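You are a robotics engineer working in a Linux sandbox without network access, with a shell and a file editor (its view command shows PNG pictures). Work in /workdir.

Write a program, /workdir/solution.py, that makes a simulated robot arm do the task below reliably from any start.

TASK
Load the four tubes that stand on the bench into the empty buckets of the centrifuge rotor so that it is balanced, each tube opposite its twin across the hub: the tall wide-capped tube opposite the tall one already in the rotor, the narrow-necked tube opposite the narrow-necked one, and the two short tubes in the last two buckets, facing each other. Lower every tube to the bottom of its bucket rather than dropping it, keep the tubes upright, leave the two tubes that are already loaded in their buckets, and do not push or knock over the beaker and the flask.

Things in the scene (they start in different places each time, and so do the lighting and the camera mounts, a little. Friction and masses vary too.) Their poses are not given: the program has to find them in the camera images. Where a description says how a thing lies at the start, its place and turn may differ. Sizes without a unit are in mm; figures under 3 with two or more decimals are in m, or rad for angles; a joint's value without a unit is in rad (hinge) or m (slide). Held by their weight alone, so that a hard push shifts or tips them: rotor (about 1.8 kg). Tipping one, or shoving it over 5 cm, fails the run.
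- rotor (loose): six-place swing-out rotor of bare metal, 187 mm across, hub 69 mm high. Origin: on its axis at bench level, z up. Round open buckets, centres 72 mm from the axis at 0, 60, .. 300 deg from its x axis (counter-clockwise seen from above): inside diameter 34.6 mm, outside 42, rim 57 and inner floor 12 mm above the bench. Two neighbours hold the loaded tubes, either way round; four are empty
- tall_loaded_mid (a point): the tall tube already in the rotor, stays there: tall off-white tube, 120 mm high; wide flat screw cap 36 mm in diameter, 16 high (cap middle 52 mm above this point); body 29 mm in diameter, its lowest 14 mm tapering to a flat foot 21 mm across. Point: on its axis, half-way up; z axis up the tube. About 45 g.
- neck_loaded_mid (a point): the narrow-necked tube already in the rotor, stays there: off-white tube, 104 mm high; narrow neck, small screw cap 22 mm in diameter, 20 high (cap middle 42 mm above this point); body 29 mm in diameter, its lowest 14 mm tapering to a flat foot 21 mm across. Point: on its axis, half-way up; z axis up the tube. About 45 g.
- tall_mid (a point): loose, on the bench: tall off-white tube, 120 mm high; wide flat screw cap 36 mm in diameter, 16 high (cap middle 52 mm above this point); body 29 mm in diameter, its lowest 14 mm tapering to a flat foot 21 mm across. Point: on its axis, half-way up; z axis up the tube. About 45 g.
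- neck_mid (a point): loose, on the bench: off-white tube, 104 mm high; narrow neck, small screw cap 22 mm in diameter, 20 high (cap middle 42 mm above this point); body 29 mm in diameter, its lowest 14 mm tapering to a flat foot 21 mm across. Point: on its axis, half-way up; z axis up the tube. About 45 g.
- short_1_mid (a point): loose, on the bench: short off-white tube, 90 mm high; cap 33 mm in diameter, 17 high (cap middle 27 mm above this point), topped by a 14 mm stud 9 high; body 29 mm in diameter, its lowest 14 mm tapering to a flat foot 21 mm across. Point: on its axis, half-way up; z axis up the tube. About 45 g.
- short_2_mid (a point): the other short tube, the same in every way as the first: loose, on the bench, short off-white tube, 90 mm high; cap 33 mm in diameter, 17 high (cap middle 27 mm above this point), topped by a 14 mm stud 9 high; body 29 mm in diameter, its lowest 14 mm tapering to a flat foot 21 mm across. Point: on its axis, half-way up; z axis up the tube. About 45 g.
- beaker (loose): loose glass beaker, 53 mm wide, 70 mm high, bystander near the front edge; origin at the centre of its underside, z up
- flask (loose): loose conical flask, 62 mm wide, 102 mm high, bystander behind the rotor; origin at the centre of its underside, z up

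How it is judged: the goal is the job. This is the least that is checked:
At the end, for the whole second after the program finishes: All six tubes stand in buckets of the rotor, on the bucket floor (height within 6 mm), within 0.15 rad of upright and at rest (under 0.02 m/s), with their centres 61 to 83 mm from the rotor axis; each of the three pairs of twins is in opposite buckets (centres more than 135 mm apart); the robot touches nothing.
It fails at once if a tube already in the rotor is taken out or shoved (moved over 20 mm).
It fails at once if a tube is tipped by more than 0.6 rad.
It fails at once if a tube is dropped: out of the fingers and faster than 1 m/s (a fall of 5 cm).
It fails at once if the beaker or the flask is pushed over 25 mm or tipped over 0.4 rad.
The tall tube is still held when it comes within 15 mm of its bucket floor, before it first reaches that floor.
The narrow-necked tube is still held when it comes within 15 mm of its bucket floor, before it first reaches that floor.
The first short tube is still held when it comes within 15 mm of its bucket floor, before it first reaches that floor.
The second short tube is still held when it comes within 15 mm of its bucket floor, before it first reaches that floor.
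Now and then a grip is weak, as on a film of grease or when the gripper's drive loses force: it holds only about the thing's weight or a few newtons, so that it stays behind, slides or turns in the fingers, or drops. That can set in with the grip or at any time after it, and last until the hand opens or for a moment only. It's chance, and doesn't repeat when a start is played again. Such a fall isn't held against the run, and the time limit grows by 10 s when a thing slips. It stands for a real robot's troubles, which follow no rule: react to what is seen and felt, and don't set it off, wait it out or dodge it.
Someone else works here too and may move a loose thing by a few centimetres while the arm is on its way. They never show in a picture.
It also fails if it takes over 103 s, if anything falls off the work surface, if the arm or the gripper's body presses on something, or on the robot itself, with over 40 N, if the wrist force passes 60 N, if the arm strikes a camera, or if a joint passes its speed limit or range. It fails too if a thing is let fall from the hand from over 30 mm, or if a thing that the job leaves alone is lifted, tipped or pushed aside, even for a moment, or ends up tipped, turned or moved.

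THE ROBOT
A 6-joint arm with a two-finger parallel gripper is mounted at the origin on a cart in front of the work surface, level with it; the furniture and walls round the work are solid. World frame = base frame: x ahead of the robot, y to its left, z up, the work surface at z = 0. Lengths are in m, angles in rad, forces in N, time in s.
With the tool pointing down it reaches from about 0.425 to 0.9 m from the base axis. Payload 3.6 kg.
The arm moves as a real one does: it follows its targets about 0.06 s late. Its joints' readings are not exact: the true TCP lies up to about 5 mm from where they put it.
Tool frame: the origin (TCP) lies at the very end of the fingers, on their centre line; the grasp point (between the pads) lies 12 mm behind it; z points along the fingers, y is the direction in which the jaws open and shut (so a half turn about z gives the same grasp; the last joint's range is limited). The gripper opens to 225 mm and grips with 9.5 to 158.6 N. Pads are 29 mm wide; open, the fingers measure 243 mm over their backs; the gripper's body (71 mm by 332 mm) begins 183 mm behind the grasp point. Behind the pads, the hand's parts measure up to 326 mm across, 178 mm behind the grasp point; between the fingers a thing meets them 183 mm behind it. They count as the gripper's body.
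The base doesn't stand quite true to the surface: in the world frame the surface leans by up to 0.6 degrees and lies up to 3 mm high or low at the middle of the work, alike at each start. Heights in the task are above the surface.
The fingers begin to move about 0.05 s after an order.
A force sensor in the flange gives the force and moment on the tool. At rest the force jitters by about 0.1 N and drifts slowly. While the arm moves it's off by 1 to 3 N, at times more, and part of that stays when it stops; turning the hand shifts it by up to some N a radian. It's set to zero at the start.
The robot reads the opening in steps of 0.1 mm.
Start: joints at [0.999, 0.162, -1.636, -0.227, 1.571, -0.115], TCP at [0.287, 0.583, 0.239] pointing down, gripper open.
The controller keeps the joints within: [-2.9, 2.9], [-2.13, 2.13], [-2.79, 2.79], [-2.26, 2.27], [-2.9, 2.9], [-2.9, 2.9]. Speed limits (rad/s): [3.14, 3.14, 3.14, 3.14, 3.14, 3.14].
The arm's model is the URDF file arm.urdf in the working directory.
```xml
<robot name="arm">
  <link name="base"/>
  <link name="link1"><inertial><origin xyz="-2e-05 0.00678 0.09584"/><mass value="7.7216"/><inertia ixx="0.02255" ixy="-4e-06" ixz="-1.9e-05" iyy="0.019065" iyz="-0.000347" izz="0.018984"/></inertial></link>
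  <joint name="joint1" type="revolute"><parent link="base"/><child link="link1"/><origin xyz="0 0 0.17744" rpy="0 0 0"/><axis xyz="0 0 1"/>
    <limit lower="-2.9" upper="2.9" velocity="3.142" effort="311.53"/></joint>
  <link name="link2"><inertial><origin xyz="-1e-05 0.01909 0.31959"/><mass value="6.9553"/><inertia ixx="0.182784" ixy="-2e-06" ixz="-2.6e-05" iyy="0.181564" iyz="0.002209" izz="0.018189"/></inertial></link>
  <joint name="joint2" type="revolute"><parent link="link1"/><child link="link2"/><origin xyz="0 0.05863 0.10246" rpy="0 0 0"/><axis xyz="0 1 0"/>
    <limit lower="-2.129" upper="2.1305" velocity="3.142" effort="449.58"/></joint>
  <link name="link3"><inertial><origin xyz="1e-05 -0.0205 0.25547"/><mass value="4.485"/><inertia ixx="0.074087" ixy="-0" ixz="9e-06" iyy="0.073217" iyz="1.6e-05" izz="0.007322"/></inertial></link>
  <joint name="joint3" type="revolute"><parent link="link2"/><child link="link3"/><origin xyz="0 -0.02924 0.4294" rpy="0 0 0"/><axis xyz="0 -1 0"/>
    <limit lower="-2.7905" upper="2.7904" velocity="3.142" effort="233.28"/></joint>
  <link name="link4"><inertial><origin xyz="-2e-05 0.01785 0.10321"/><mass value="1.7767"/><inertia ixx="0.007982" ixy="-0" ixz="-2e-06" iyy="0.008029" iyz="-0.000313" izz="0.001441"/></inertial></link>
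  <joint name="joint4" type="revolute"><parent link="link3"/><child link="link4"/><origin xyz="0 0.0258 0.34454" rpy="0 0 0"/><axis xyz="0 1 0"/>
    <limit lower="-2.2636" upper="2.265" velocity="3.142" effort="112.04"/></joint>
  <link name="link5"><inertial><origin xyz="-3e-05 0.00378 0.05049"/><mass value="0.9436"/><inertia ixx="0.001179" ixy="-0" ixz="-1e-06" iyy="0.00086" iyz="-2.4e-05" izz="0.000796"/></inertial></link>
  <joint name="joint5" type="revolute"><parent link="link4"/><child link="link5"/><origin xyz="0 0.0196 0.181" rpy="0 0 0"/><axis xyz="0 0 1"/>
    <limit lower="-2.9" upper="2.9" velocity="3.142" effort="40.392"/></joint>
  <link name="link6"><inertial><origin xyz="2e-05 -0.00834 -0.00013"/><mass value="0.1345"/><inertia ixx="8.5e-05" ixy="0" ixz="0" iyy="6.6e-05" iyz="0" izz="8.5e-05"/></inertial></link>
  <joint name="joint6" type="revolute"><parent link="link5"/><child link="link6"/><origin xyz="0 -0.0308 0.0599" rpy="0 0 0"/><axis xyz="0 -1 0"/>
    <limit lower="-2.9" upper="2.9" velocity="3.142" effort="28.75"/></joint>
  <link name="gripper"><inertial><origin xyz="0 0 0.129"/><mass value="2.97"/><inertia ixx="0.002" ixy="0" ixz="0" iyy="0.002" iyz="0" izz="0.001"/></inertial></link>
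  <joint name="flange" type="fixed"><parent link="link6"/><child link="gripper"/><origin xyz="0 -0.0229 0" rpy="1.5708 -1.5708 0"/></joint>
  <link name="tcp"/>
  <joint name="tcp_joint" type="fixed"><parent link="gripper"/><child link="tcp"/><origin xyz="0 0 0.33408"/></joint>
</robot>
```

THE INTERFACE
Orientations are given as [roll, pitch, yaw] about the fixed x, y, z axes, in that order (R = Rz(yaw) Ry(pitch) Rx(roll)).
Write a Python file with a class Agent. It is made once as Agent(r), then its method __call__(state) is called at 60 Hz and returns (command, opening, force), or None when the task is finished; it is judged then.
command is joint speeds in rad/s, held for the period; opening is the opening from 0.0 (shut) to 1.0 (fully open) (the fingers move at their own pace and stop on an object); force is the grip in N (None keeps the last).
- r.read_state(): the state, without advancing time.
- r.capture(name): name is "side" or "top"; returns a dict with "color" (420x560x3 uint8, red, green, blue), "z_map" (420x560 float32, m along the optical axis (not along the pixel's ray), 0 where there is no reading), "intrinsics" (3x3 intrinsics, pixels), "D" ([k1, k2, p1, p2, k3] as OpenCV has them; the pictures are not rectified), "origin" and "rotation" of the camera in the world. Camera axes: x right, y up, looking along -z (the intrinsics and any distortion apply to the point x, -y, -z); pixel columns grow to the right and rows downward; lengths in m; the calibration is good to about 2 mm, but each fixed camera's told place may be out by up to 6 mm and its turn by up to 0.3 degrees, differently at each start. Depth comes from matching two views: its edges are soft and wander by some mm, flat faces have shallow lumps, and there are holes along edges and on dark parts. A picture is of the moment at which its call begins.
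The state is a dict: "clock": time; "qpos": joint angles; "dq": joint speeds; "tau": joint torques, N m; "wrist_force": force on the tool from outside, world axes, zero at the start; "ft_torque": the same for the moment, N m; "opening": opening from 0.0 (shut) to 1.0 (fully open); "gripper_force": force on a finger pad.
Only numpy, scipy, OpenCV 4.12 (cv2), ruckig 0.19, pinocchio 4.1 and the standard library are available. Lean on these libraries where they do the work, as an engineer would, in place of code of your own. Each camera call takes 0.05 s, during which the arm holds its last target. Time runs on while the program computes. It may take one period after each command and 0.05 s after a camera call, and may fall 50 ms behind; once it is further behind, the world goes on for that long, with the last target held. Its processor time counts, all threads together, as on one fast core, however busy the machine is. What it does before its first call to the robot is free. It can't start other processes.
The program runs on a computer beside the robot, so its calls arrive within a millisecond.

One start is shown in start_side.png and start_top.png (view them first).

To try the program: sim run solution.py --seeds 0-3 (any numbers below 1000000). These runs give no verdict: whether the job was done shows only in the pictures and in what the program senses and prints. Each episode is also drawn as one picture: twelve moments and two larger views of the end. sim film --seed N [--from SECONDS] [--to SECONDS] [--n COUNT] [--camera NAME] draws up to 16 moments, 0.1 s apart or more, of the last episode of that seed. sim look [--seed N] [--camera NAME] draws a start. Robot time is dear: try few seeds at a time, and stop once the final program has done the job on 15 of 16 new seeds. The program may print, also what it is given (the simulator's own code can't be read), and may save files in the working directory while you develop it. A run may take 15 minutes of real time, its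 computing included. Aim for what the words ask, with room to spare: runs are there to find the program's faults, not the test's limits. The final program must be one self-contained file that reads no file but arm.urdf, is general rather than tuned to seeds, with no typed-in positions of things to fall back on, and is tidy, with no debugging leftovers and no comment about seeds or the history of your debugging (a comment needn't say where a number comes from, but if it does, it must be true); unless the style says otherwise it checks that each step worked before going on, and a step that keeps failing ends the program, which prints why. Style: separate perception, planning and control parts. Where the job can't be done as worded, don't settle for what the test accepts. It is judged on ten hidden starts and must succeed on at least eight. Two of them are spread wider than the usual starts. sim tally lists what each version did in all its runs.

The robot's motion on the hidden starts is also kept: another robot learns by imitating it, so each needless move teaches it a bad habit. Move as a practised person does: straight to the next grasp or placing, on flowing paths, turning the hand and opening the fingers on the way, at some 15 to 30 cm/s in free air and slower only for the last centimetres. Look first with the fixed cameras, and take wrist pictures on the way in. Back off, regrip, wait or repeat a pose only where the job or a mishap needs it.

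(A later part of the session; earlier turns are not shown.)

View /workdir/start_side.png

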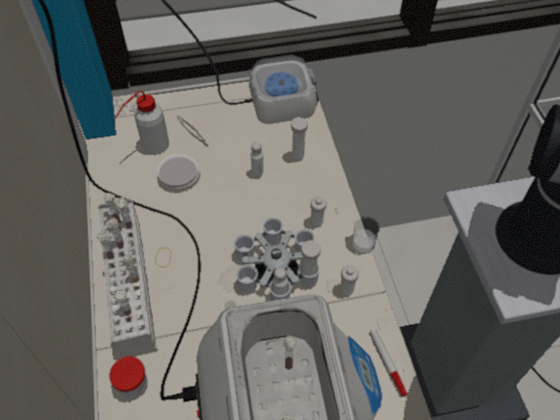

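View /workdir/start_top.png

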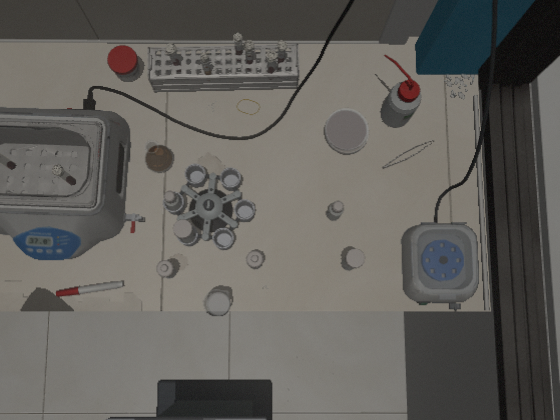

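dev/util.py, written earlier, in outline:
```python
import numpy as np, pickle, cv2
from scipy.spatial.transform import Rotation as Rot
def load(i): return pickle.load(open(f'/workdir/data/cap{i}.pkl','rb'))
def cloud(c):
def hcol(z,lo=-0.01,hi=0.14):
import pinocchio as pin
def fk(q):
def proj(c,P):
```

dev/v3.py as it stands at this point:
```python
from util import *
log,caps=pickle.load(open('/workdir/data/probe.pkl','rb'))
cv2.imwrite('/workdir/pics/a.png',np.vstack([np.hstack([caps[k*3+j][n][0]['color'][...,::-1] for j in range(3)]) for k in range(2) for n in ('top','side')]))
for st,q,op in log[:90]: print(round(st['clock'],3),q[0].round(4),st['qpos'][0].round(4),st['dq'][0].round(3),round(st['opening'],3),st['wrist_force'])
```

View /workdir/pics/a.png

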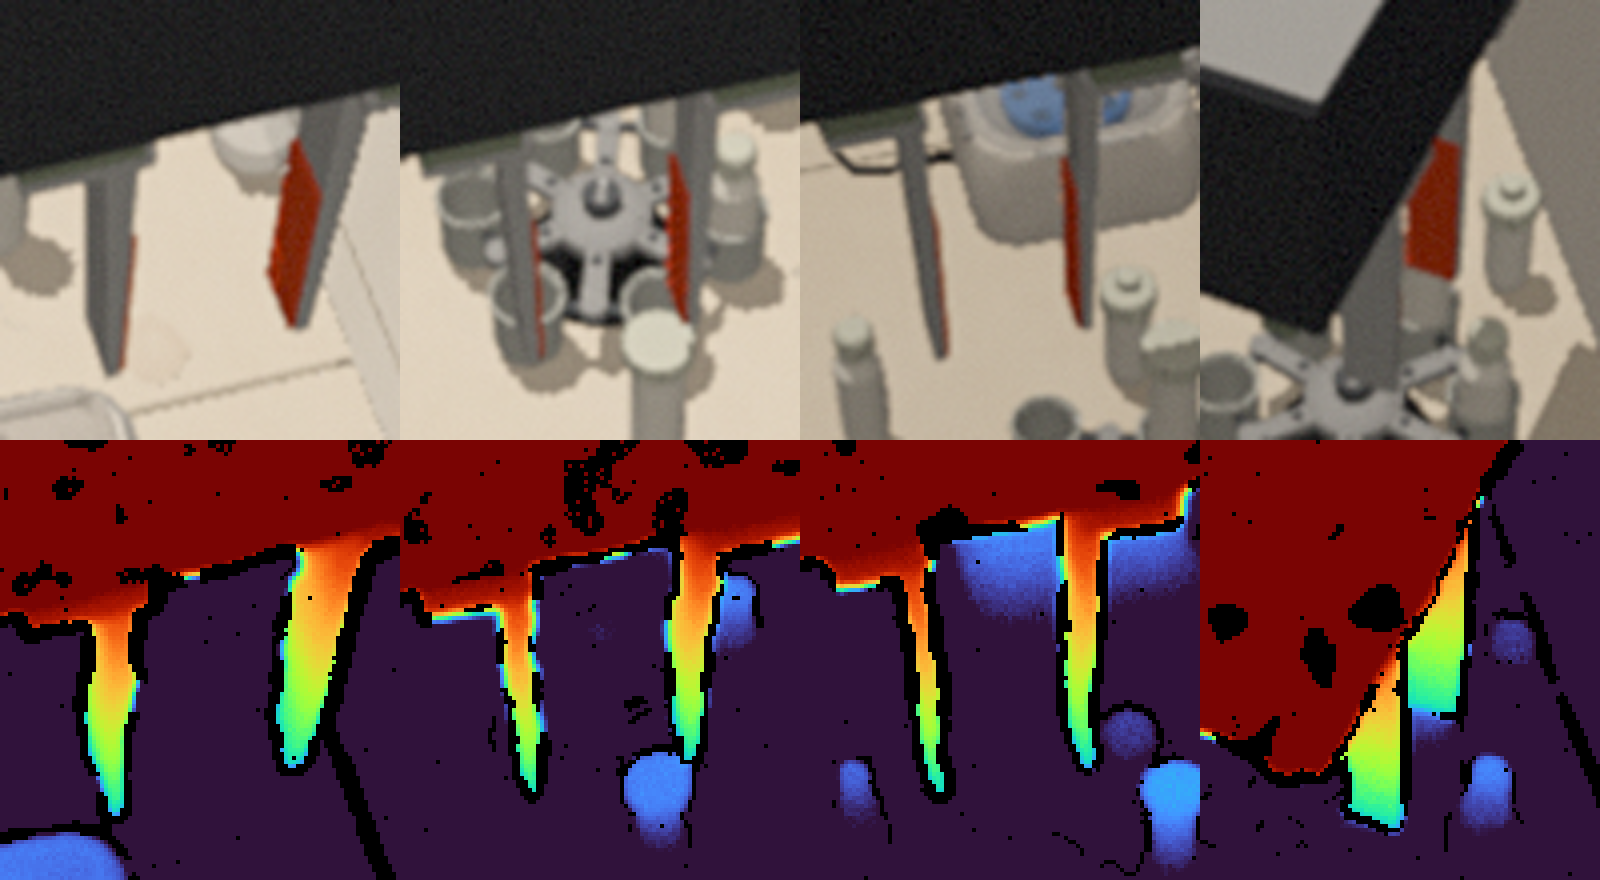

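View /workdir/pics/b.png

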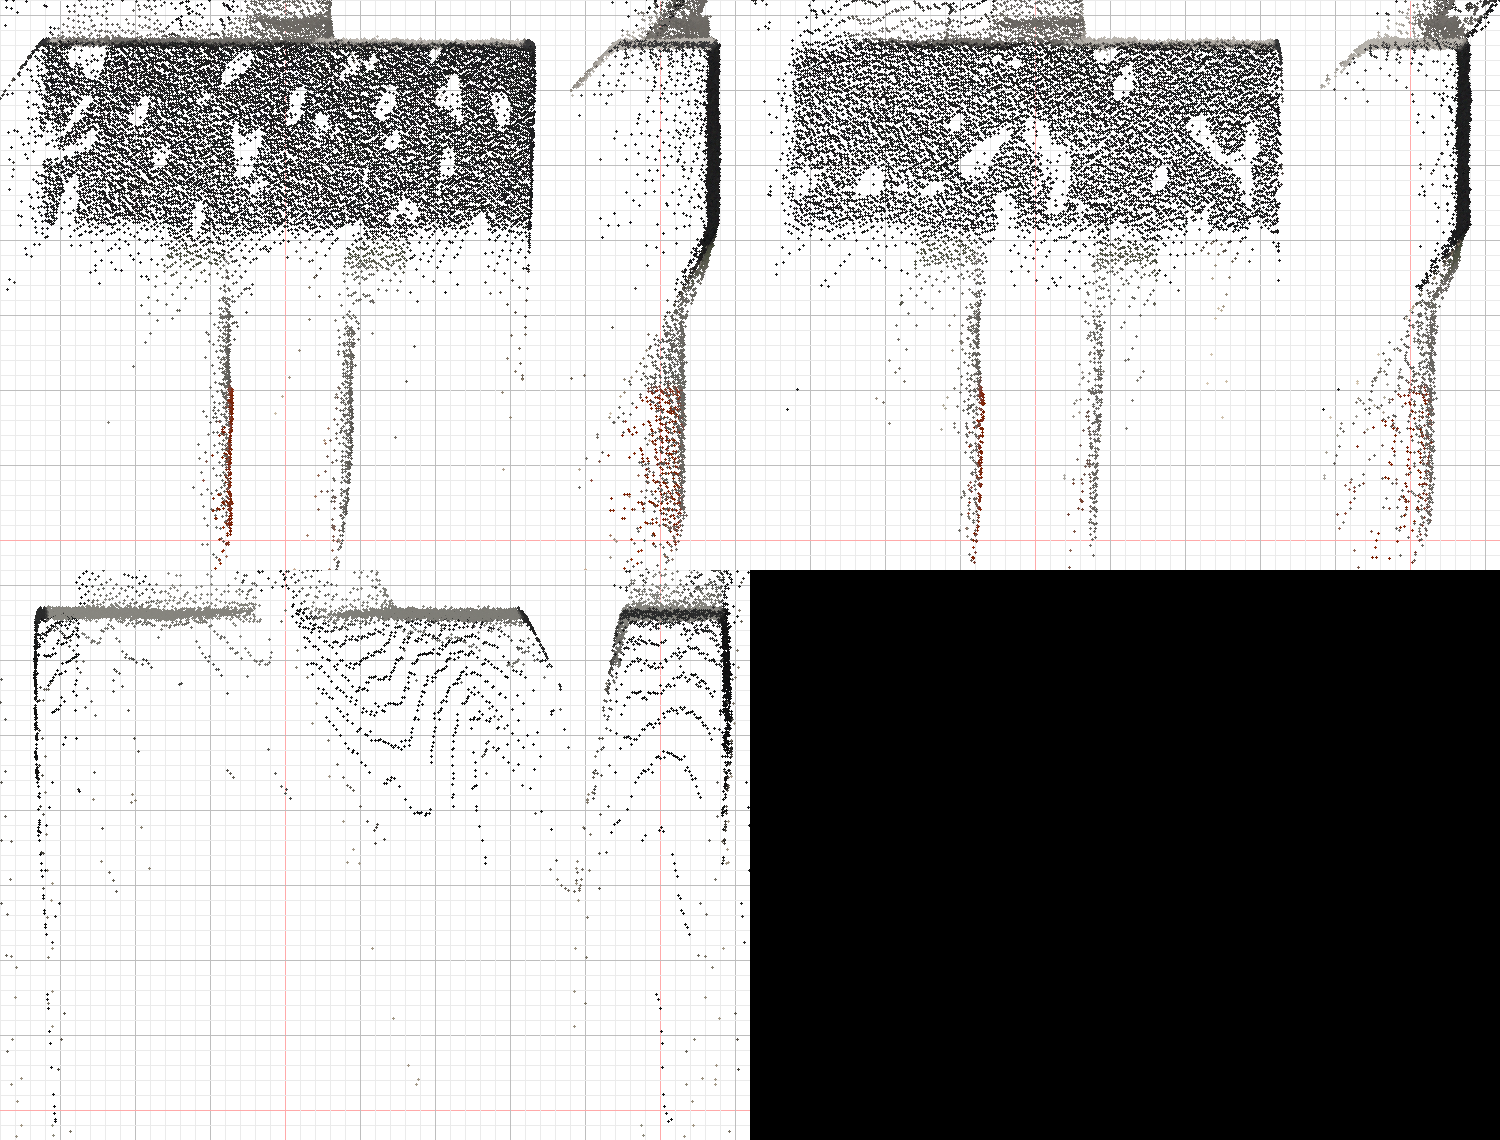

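```bash
cd /workdir && cat >> dev/util.py <<'E'
def plane(P,box=(0.38,0.78,-0.45,0.1)):
    Q=P.reshape(-1,3);Q=Q[(Q[:,0]>box[0])&(Q[:,0]<box[1])&(Q[:,1]>box[2])&(Q[:,1]<box[3])&(np.abs(Q[:,2])<0.025)]
    A=np.c_[Q[:,0]-0.55,Q[:,1]+0.15,np.ones(len(Q))];m=np.ones(len(Q),bool)
    for t in (0.012,0.008,0.007,0.007):
        k=np.linalg.lstsq(A[m],Q[m,2],rcond=None)[0];m=np.abs(A@k-Q[:,2])<t
    return k
E
cat > dev/v5.py <<'E'
from util import *
for i in range(8):
    d=load(i)
    print(i,*[np.r_[np.degrees(k[:2]),k[2]*1000].round(2) for k in [plane(cloud(d[n][j])) for n in ('top','side') for j in (0,1)]])
d=load(5)
P=np.vstack([cloud(d[n][0]).reshape(-1,3) for n in ('top','side')]);P=P[np.isfinite(P[:,2])&(P[:,2]>-0.05)];P=P[np.argsort(P[:,2])]
col=hcol(P[:,2][None],0,0.5)[0]
cv2.imwrite('/workdir/pics/a.png',scatter(-P[:,1],P[:,0],col,(-.7,.8),(0,1.1),1000))
# frame to frame
rows=[]
for n,(x0,y0) in (('top',(130,130)),('side',(200,110))):
    rows.append(np.hstack([cv2.resize(hcol(cloud(d[n][j])[y0:y0+160,x0:x0+180,2]),None,fx=3,fy=3,interpolation=cv2.INTER_NEAREST) for j in range(3)]))
cv2.imwrite('/workdir/pics/b.png',np.vstack(rows))
E
python3 dev/v5.py
```

View /workdir/pics/a.png

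View /workdir/pics/b.png

```text
0 [-0.12 -0.18  2.63] [-0.06 -0.24  2.59] [-0.1  -0.55  1.14] [-0.09 -0.48  1.07]
1 [ 0.09 -0.22  9.19] [ 0.1  -0.3   9.19] [ 0.11 -0.27 -5.01] [ 0.14 -0.29 -5.14]
2 [-0.02 -0.57  2.4 ] [-0.03 -0.57  2.42] [ 0.11 -0.79  6.45] [ 0.12 -0.8   6.57]
3 [-0.12 -0.4   5.43] [ 0.   -0.36  5.33] [-0.31 -0.41 -0.98] [-0.26 -0.35 -1.01]
4 [-0.05 -0.48 -2.24] [-0.08 -0.41 -2.18] [ 0.1  -0.4   1.75] [ 0.07 -0.32  1.61]
5 [-0.03 -0.44 -4.33] [-0.06 -0.49 -4.26] [-0.1  -0.43 -2.76] [-0.08 -0.46 -2.55]
6 [ 0.22 -0.61  3.01] [ 0.29 -0.69  3.13] [ 0.19 -0.47  1.1 ] [ 0.13 -0.49  1.55]
7 [ 0.35 -0.32 -0.71] [ 0.35 -0.34 -0.79] [ 0.09 -0.59  2.26] [ 0.02 -0.58  2.14]
```

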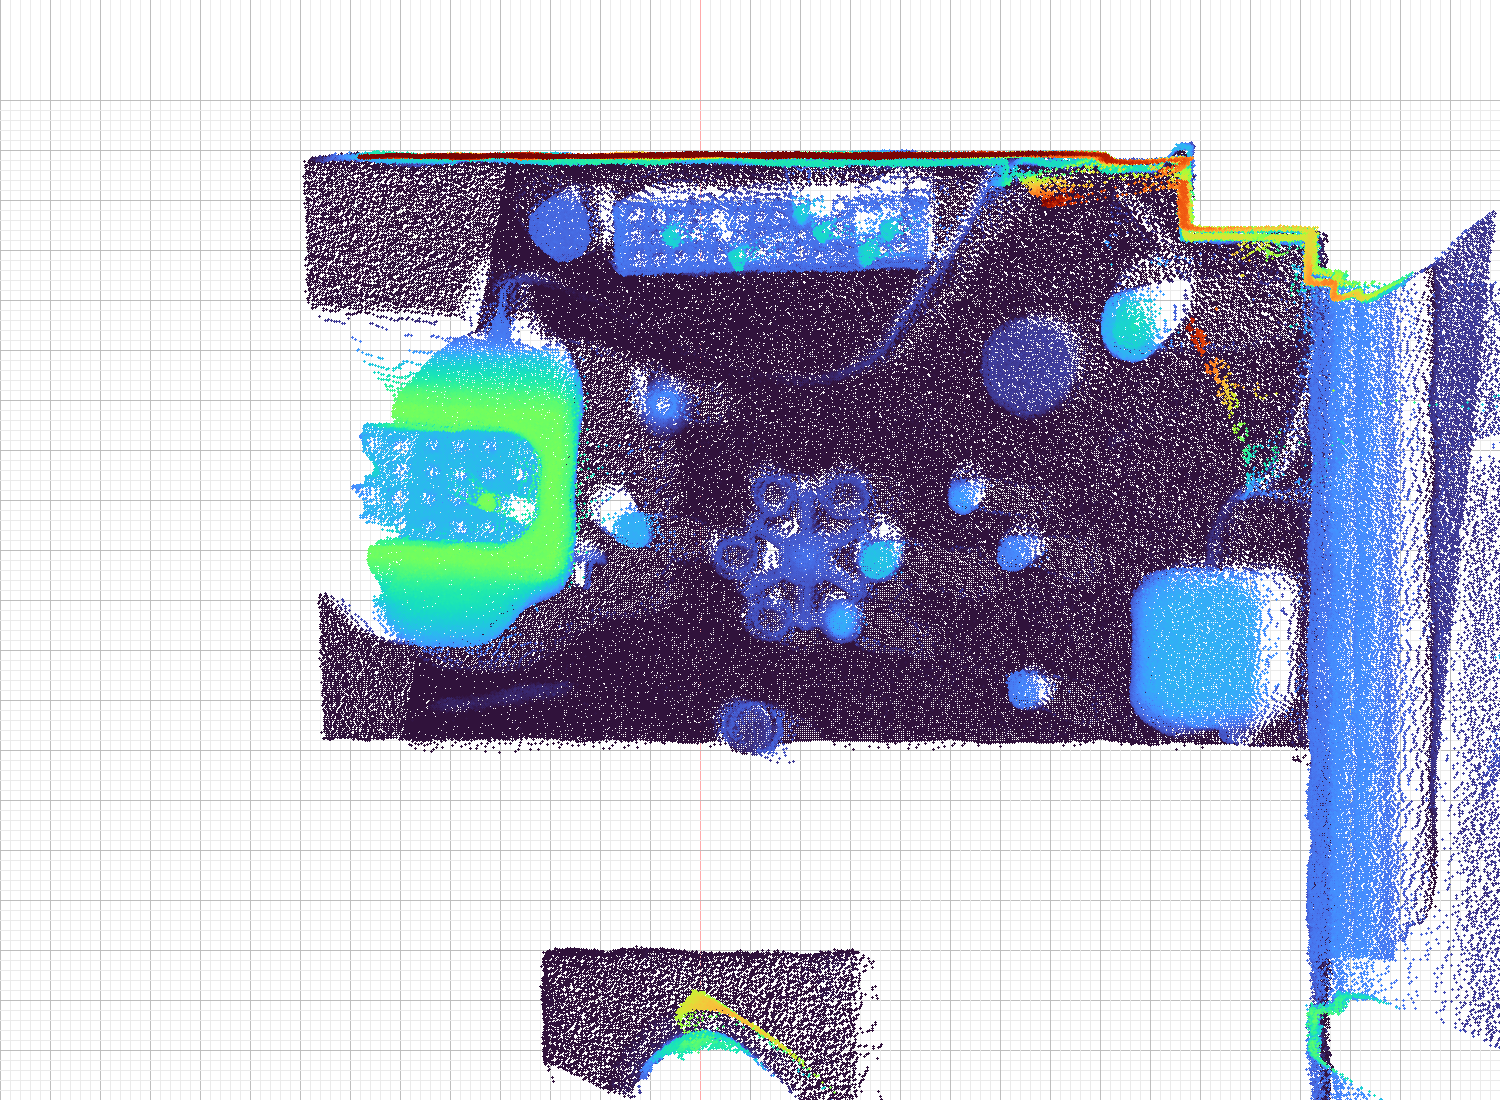

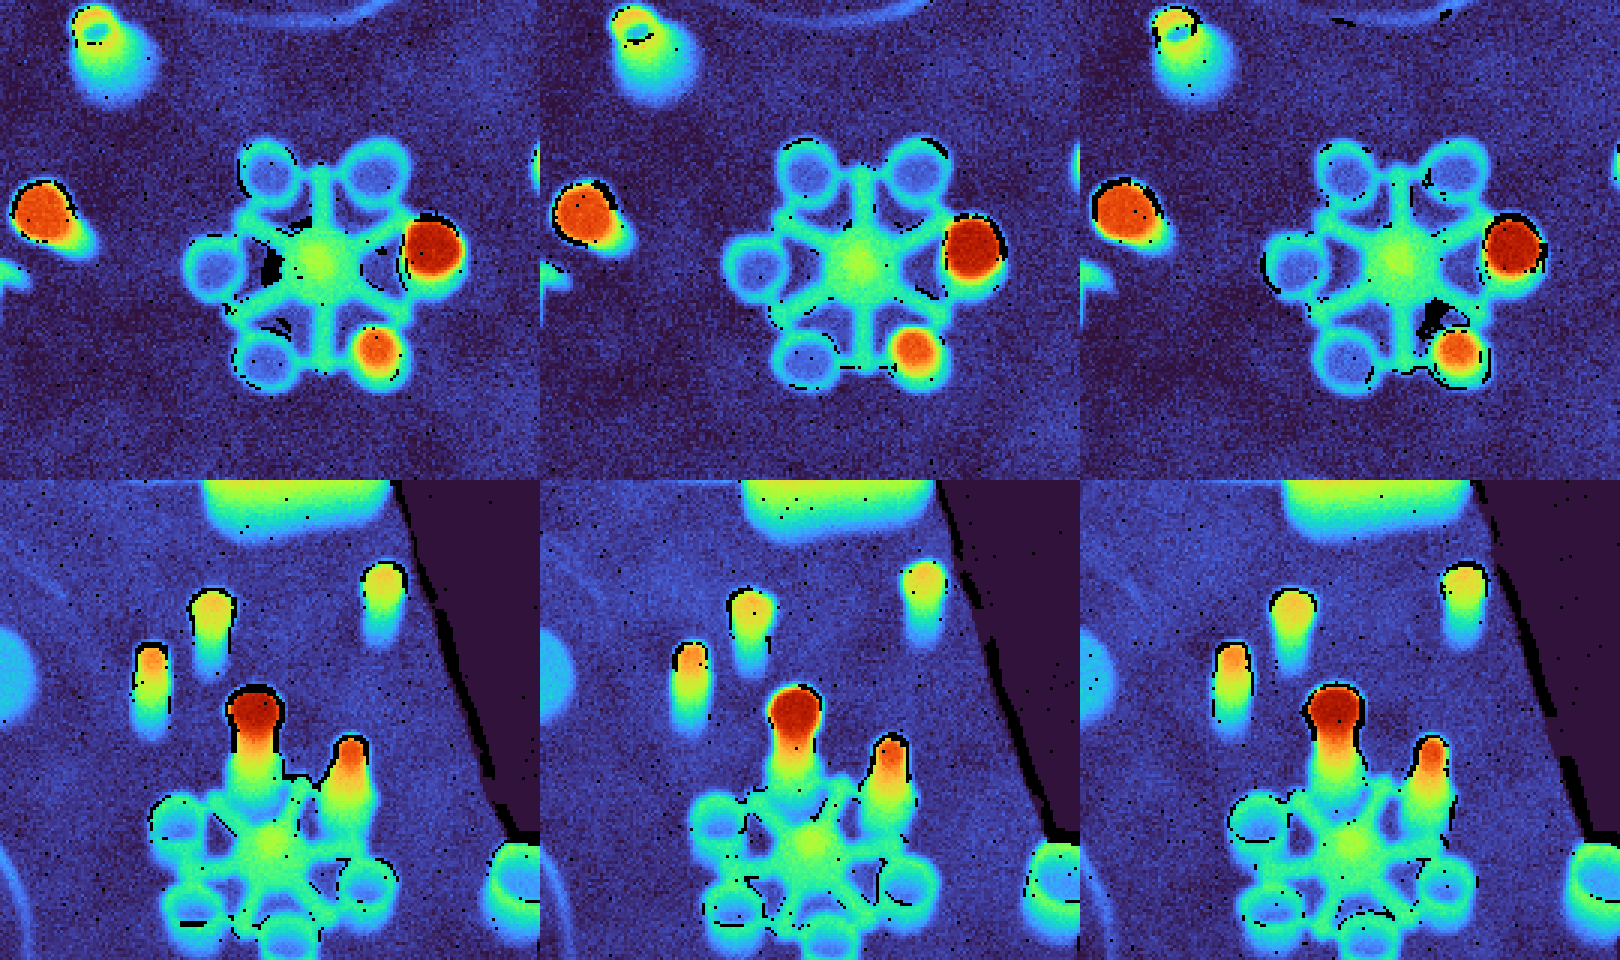

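```bash
cd /workdir && cat >> dev/util.py <<'E'
def plot(t,series,path,W=1600,h=170):
    ims=[]
    for name,Y in series:
        Y=np.array(Y,float).reshape(len(t),-1);lo,hi=Y.min(),Y.max()+1e-9
        im=np.full((h,W,3),255,np.uint8)
        X=(np.array(t)-t[0])/(t[-1]-t[0])*(W-1)
        step=1 if t[-1]-t[0]>4 else 0.2
        for g in np.arange(np.ceil(t[0]/step)*step,t[-1],step):
            x=int((g-t[0])/(t[-1]-t[0])*(W-1));cv2.line(im,(x,0),(x,h),(225,225,225));cv2.putText(im,f'{g:.4g}',(x,h-3),0,0.35,(0,0,0))
        if lo<0<hi: y=int(h-5-(0-lo)/(hi-lo)*(h-10));cv2.line(im,(0,y),(W,y),(190,190,190))
        for j in range(Y.shape[1]):
            cv2.polylines(im,[np.c_[X,h-5-(Y[:,j]-lo)/(hi-lo)*(h-10)].astype(np.int32)],False,[(0,0,220),(0,160,0),(220,0,0),(0,0,0),(200,0,200),(0,180,180)][j])
        cv2.putText(im,f'{name} [{lo:.3g},{hi:.3g}]',(3,14),0,0.5,(0,0,0));im[-1]=0;ims.append(im)
    cv2.imwrite(path,np.vstack(ims))
E
cat > dev/v6.py <<'E'
from util import *
log,caps=pickle.load(open('/workdir/data/probe.pkl','rb'))
t=[l[0]['clock'] for l in log];g=lambda k:[l[0][k] for l in log]
plot(t,[('F',np.clip(g('wrist_force'),-5,5)),('M',np.clip(g('ft_torque'),-.6,.6)),('dq',g('dq')),('err',[(fk(l[0]['qpos'])[0]-fk(l[1])[0])*1000 for l in log]),('op',g('opening')),('gf',g('gripper_force'))],'/workdir/pics/a.png')
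print([(fk(log[i][0]['qpos'])[0]-fk(log[i][1])[0])*1000 for i in (168,278,388,498)])
d=load(4);c=d['side'][0];im=np.mean([k['color'] for k in d['side']],0).astype(np.uint8)
a=cv2.resize(im[110:290,200:380,::-1],None,fx=5,fy=5,interpolation=cv2.INTER_CUBIC)
im=np.mean([k['color'] for k in d['top']],0)*1.6
b=cv2.resize(np.clip(im[130:310,140:320,::-1],0,255).astype(np.uint8),None,fx=5,fy=5,interpolation=cv2.INTER_CUBIC)
cv2.imwrite('/workdir/pics/b.png',np.hstack([a,b]))
E
python3 dev/v6.py
```

View /workdir/pics/a.png

View /workdir/pics/b.png

```text
[array([ 0.3926, -0.2079,  0.534 ]), array([ 0.3107, -0.0678,  0.4992]), array([ 0.3681, -0.213 ,  0.5095]), array([ 0.332 , -0.2296,  0.5017])]
```

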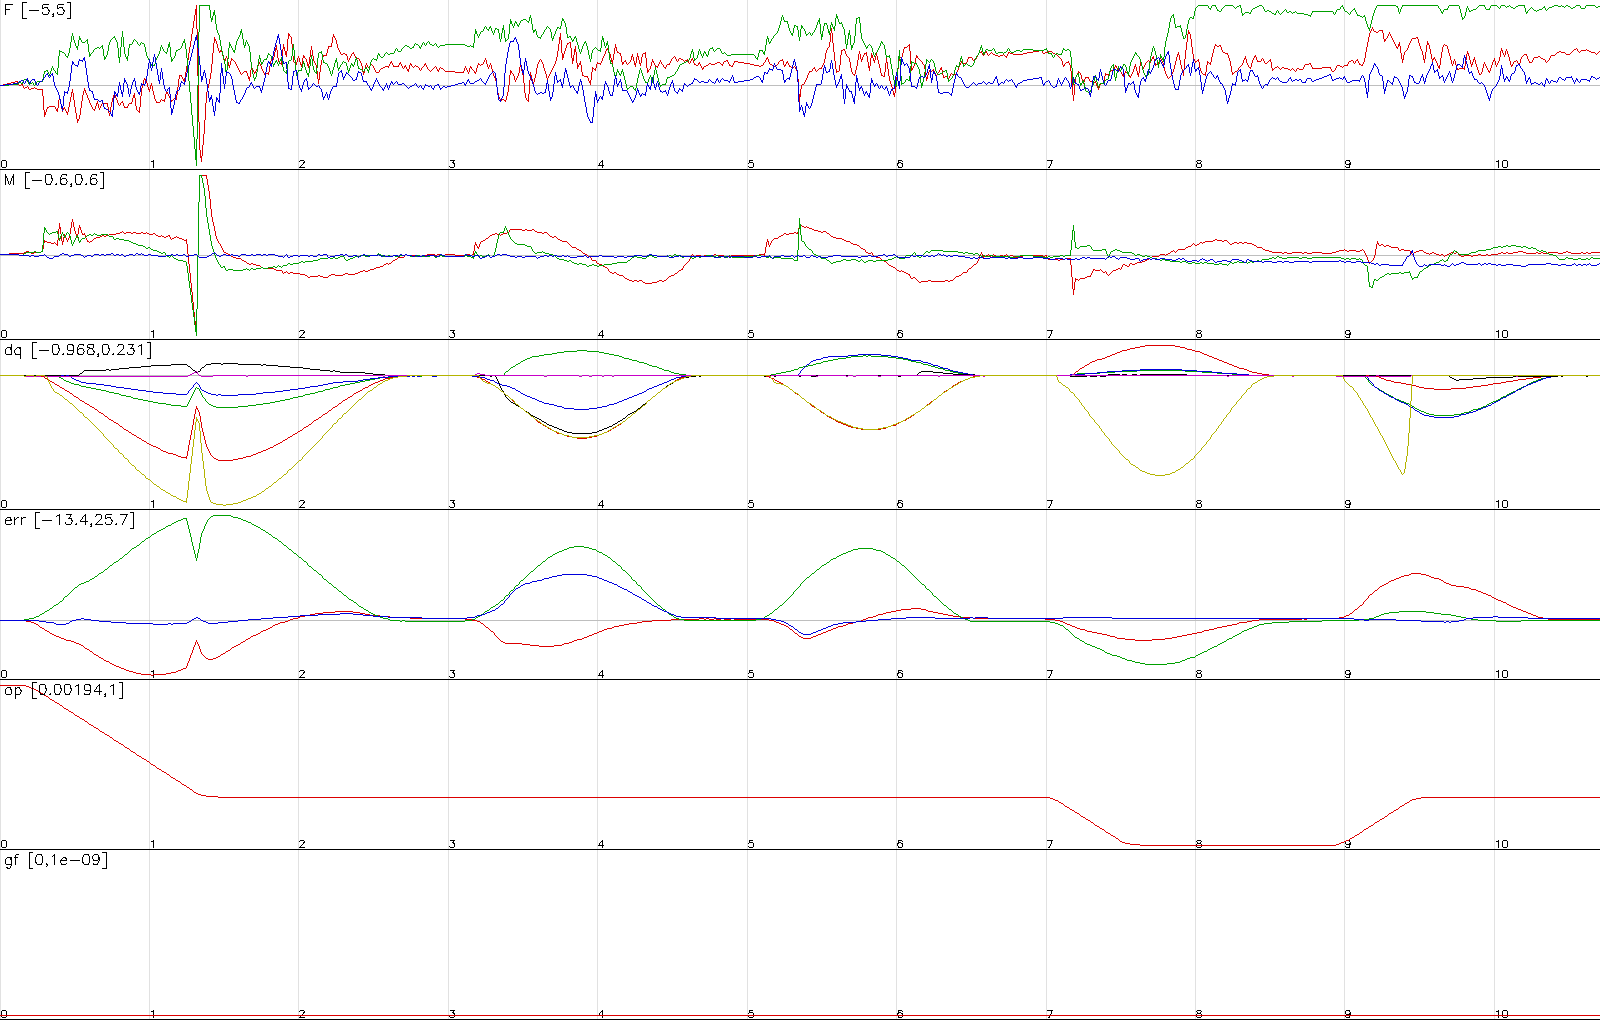

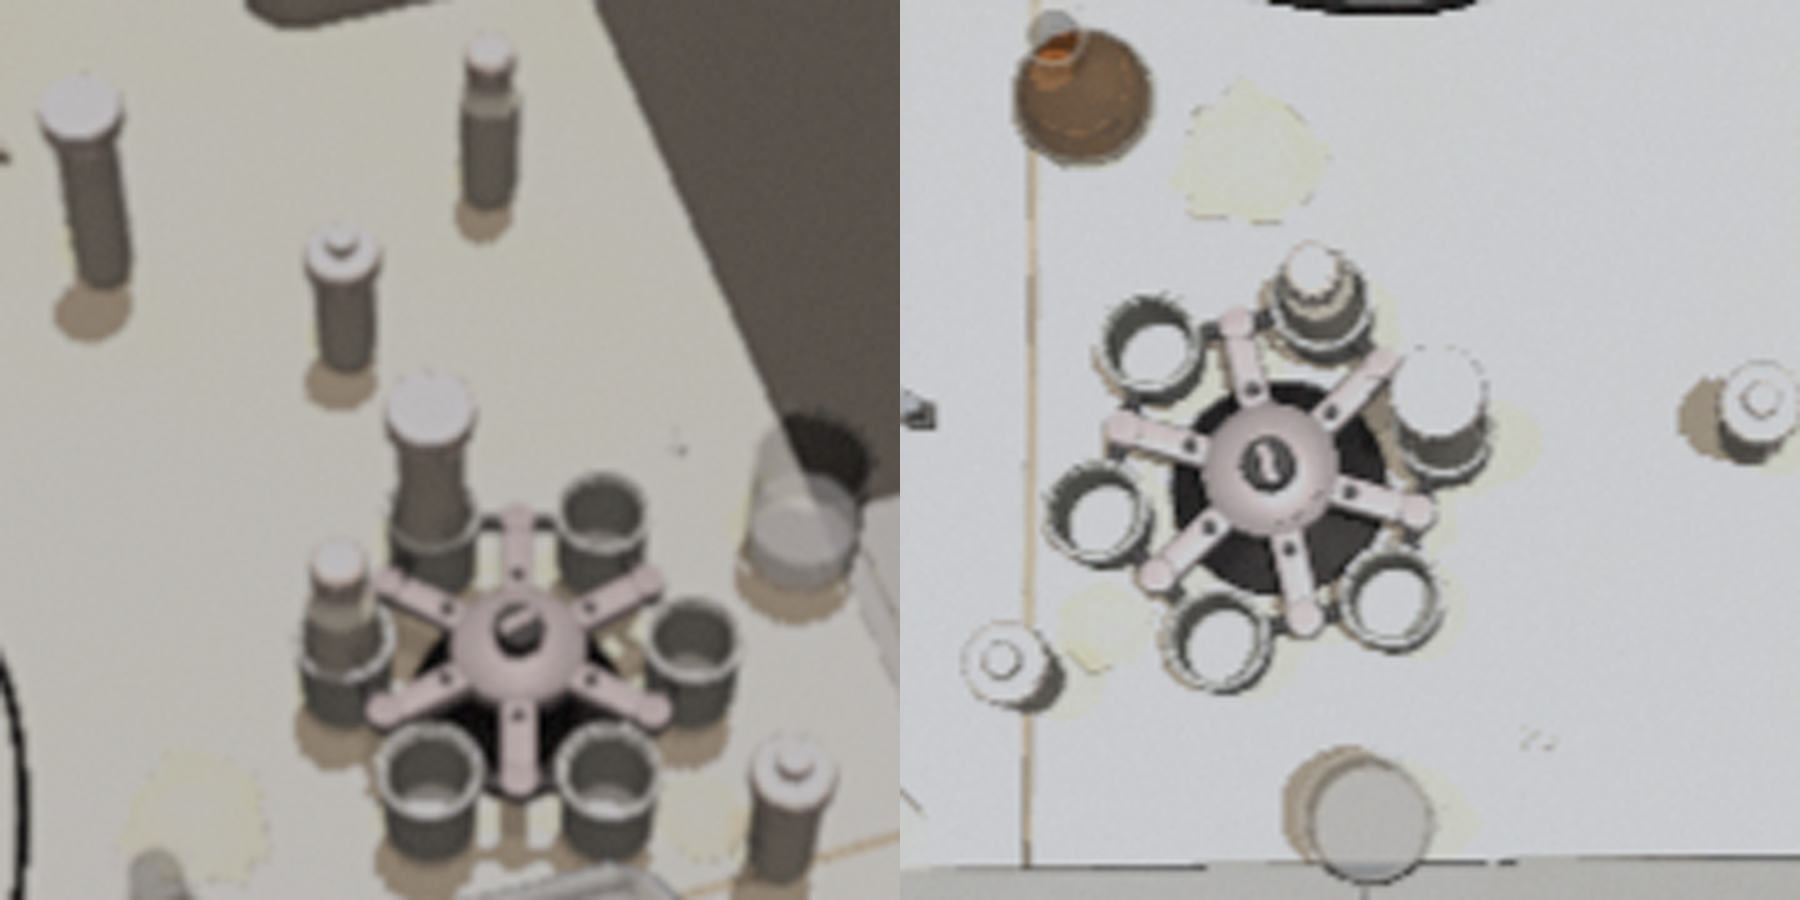

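```bash
cd /workdir && cat > dev/perc0.py <<'E'
import itertools, cv2, numpy as np
from scipy.spatial.transform import Rotation
UP=np.array([0,0,1.])
def unit(v): return v/np.linalg.norm(v,axis=-1,keepdims=True)
class Camera:
    def __init__(self, shot):
        self.K=np.asarray(shot['intrinsics'],float); self.D=np.asarray(shot['D'],float)
        self.R=Rotation.from_euler('xyz',shot['rotation']).as_matrix()@np.diag([1.,-1,-1]); self.t=np.array(shot['origin'],float)
        h,w=shot['z_map'].shape
        px=np.stack(np.meshgrid(np.arange(w),np.arange(h)),-1).astype(np.float32)
        xy=cv2.undistortPoints(px.reshape(-1,1,2),self.K,self.D).reshape(h,w,2)
        self.rays=np.dstack([xy,np.ones((h,w),np.float32)])
    def move(self,R,t): self.R=R@self.R; self.t=R@self.t+t
    def cloud(self,z): return cv2.transform(self.rays*z[...,None],np.c_[self.R,self.t])
    def project(self,P):
        p=(P-self.t)@self.R; xy=p[...,:2]/p[...,2:]
        xy=xy*(1+self.D[0]*(xy**2).sum(-1,keepdims=True))
        return xy*self.K[[0,1],[0,1]]+self.K[:2,2],p[...,2]
    def level(self,z):
        from util import plane
        k=plane(self.cloud(z)); c=np.array([.55,-.15,0])
        R=Rotation.from_rotvec([-k[1],k[0],0]).as_matrix()
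        self.move(R,c-R@(c+UP*k[2])); return k
E
cat > dev/v7.py <<'E'
from util import *
from perc0 import *
# rectified picture of rotor plane + neck tube side profile
ims=[];necks=[]
for i in range(8):
    d=load(i);cam=Camera(d['top'][0]);cam.level(d['top'][0]['z_map'])
    z=np.mean([cam.cloud(k['z_map']) for k in d['top']],0)
    P=cam.cloud(cv2.medianBlur(d['top'][0]['z_map'],3)).reshape(-1,3)
    g=0.002;x0,y0=0.3,-0.5
    m=(P[:,0]>x0)&(P[:,0]<0.8)&(P[:,1]>y0)&(P[:,1]<0.2)&(P[:,2]<0.5)
    H=np.full((250,350),np.nan,np.float32);Q=P[m];Q=Q[np.argsort(Q[:,2])]
    H[((Q[:,0]-x0)/g).astype(int),((Q[:,1]-y0)/g).astype(int)]=Q[:,2]
    ims.append(hcol(H[::-1,::-1]))
cv2.imwrite('/workdir/pics/a.png',np.vstack([np.hstack(ims[:4]),np.hstack(ims[4:])]))
# finger profile
log,caps=pickle.load(open('/workdir/data/probe.pkl','rb'))
out=[]
for k in (1,2,3):
    cam=Camera(caps[0]['side'][0]);c=caps[k]['side'][0];p,R=fk(caps[k]['state']['qpos'])
    yy,zz=np.meshgrid(np.arange(-.07,.07,.00025),np.arange(-.21,.02,.00025))
    L=np.stack([yy*0+0.0145,yy,zz],-1);uv,_=cam.project(L@R.T+p)
    im=cv2.remap(c['color'][...,::-1].copy(),uv.astype(np.float32),None,cv2.INTER_CUBIC)
    for y in np.arange(0,560,40): im[::8,y]=(255,0,0)
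    for z in np.arange(0,920,40): im[z,::8]=(255,0,0)
    out.append(im); print(caps[k]['state']['opening']*225)
cv2.imwrite('/workdir/pics/b.png',np.hstack(out))
E
cd dev; python3 v7.py
```

View /workdir/pics/a.png

View /workdir/pics/b.png

```text
67.51300809392511
67.51300809392511
67.51300809392511
```

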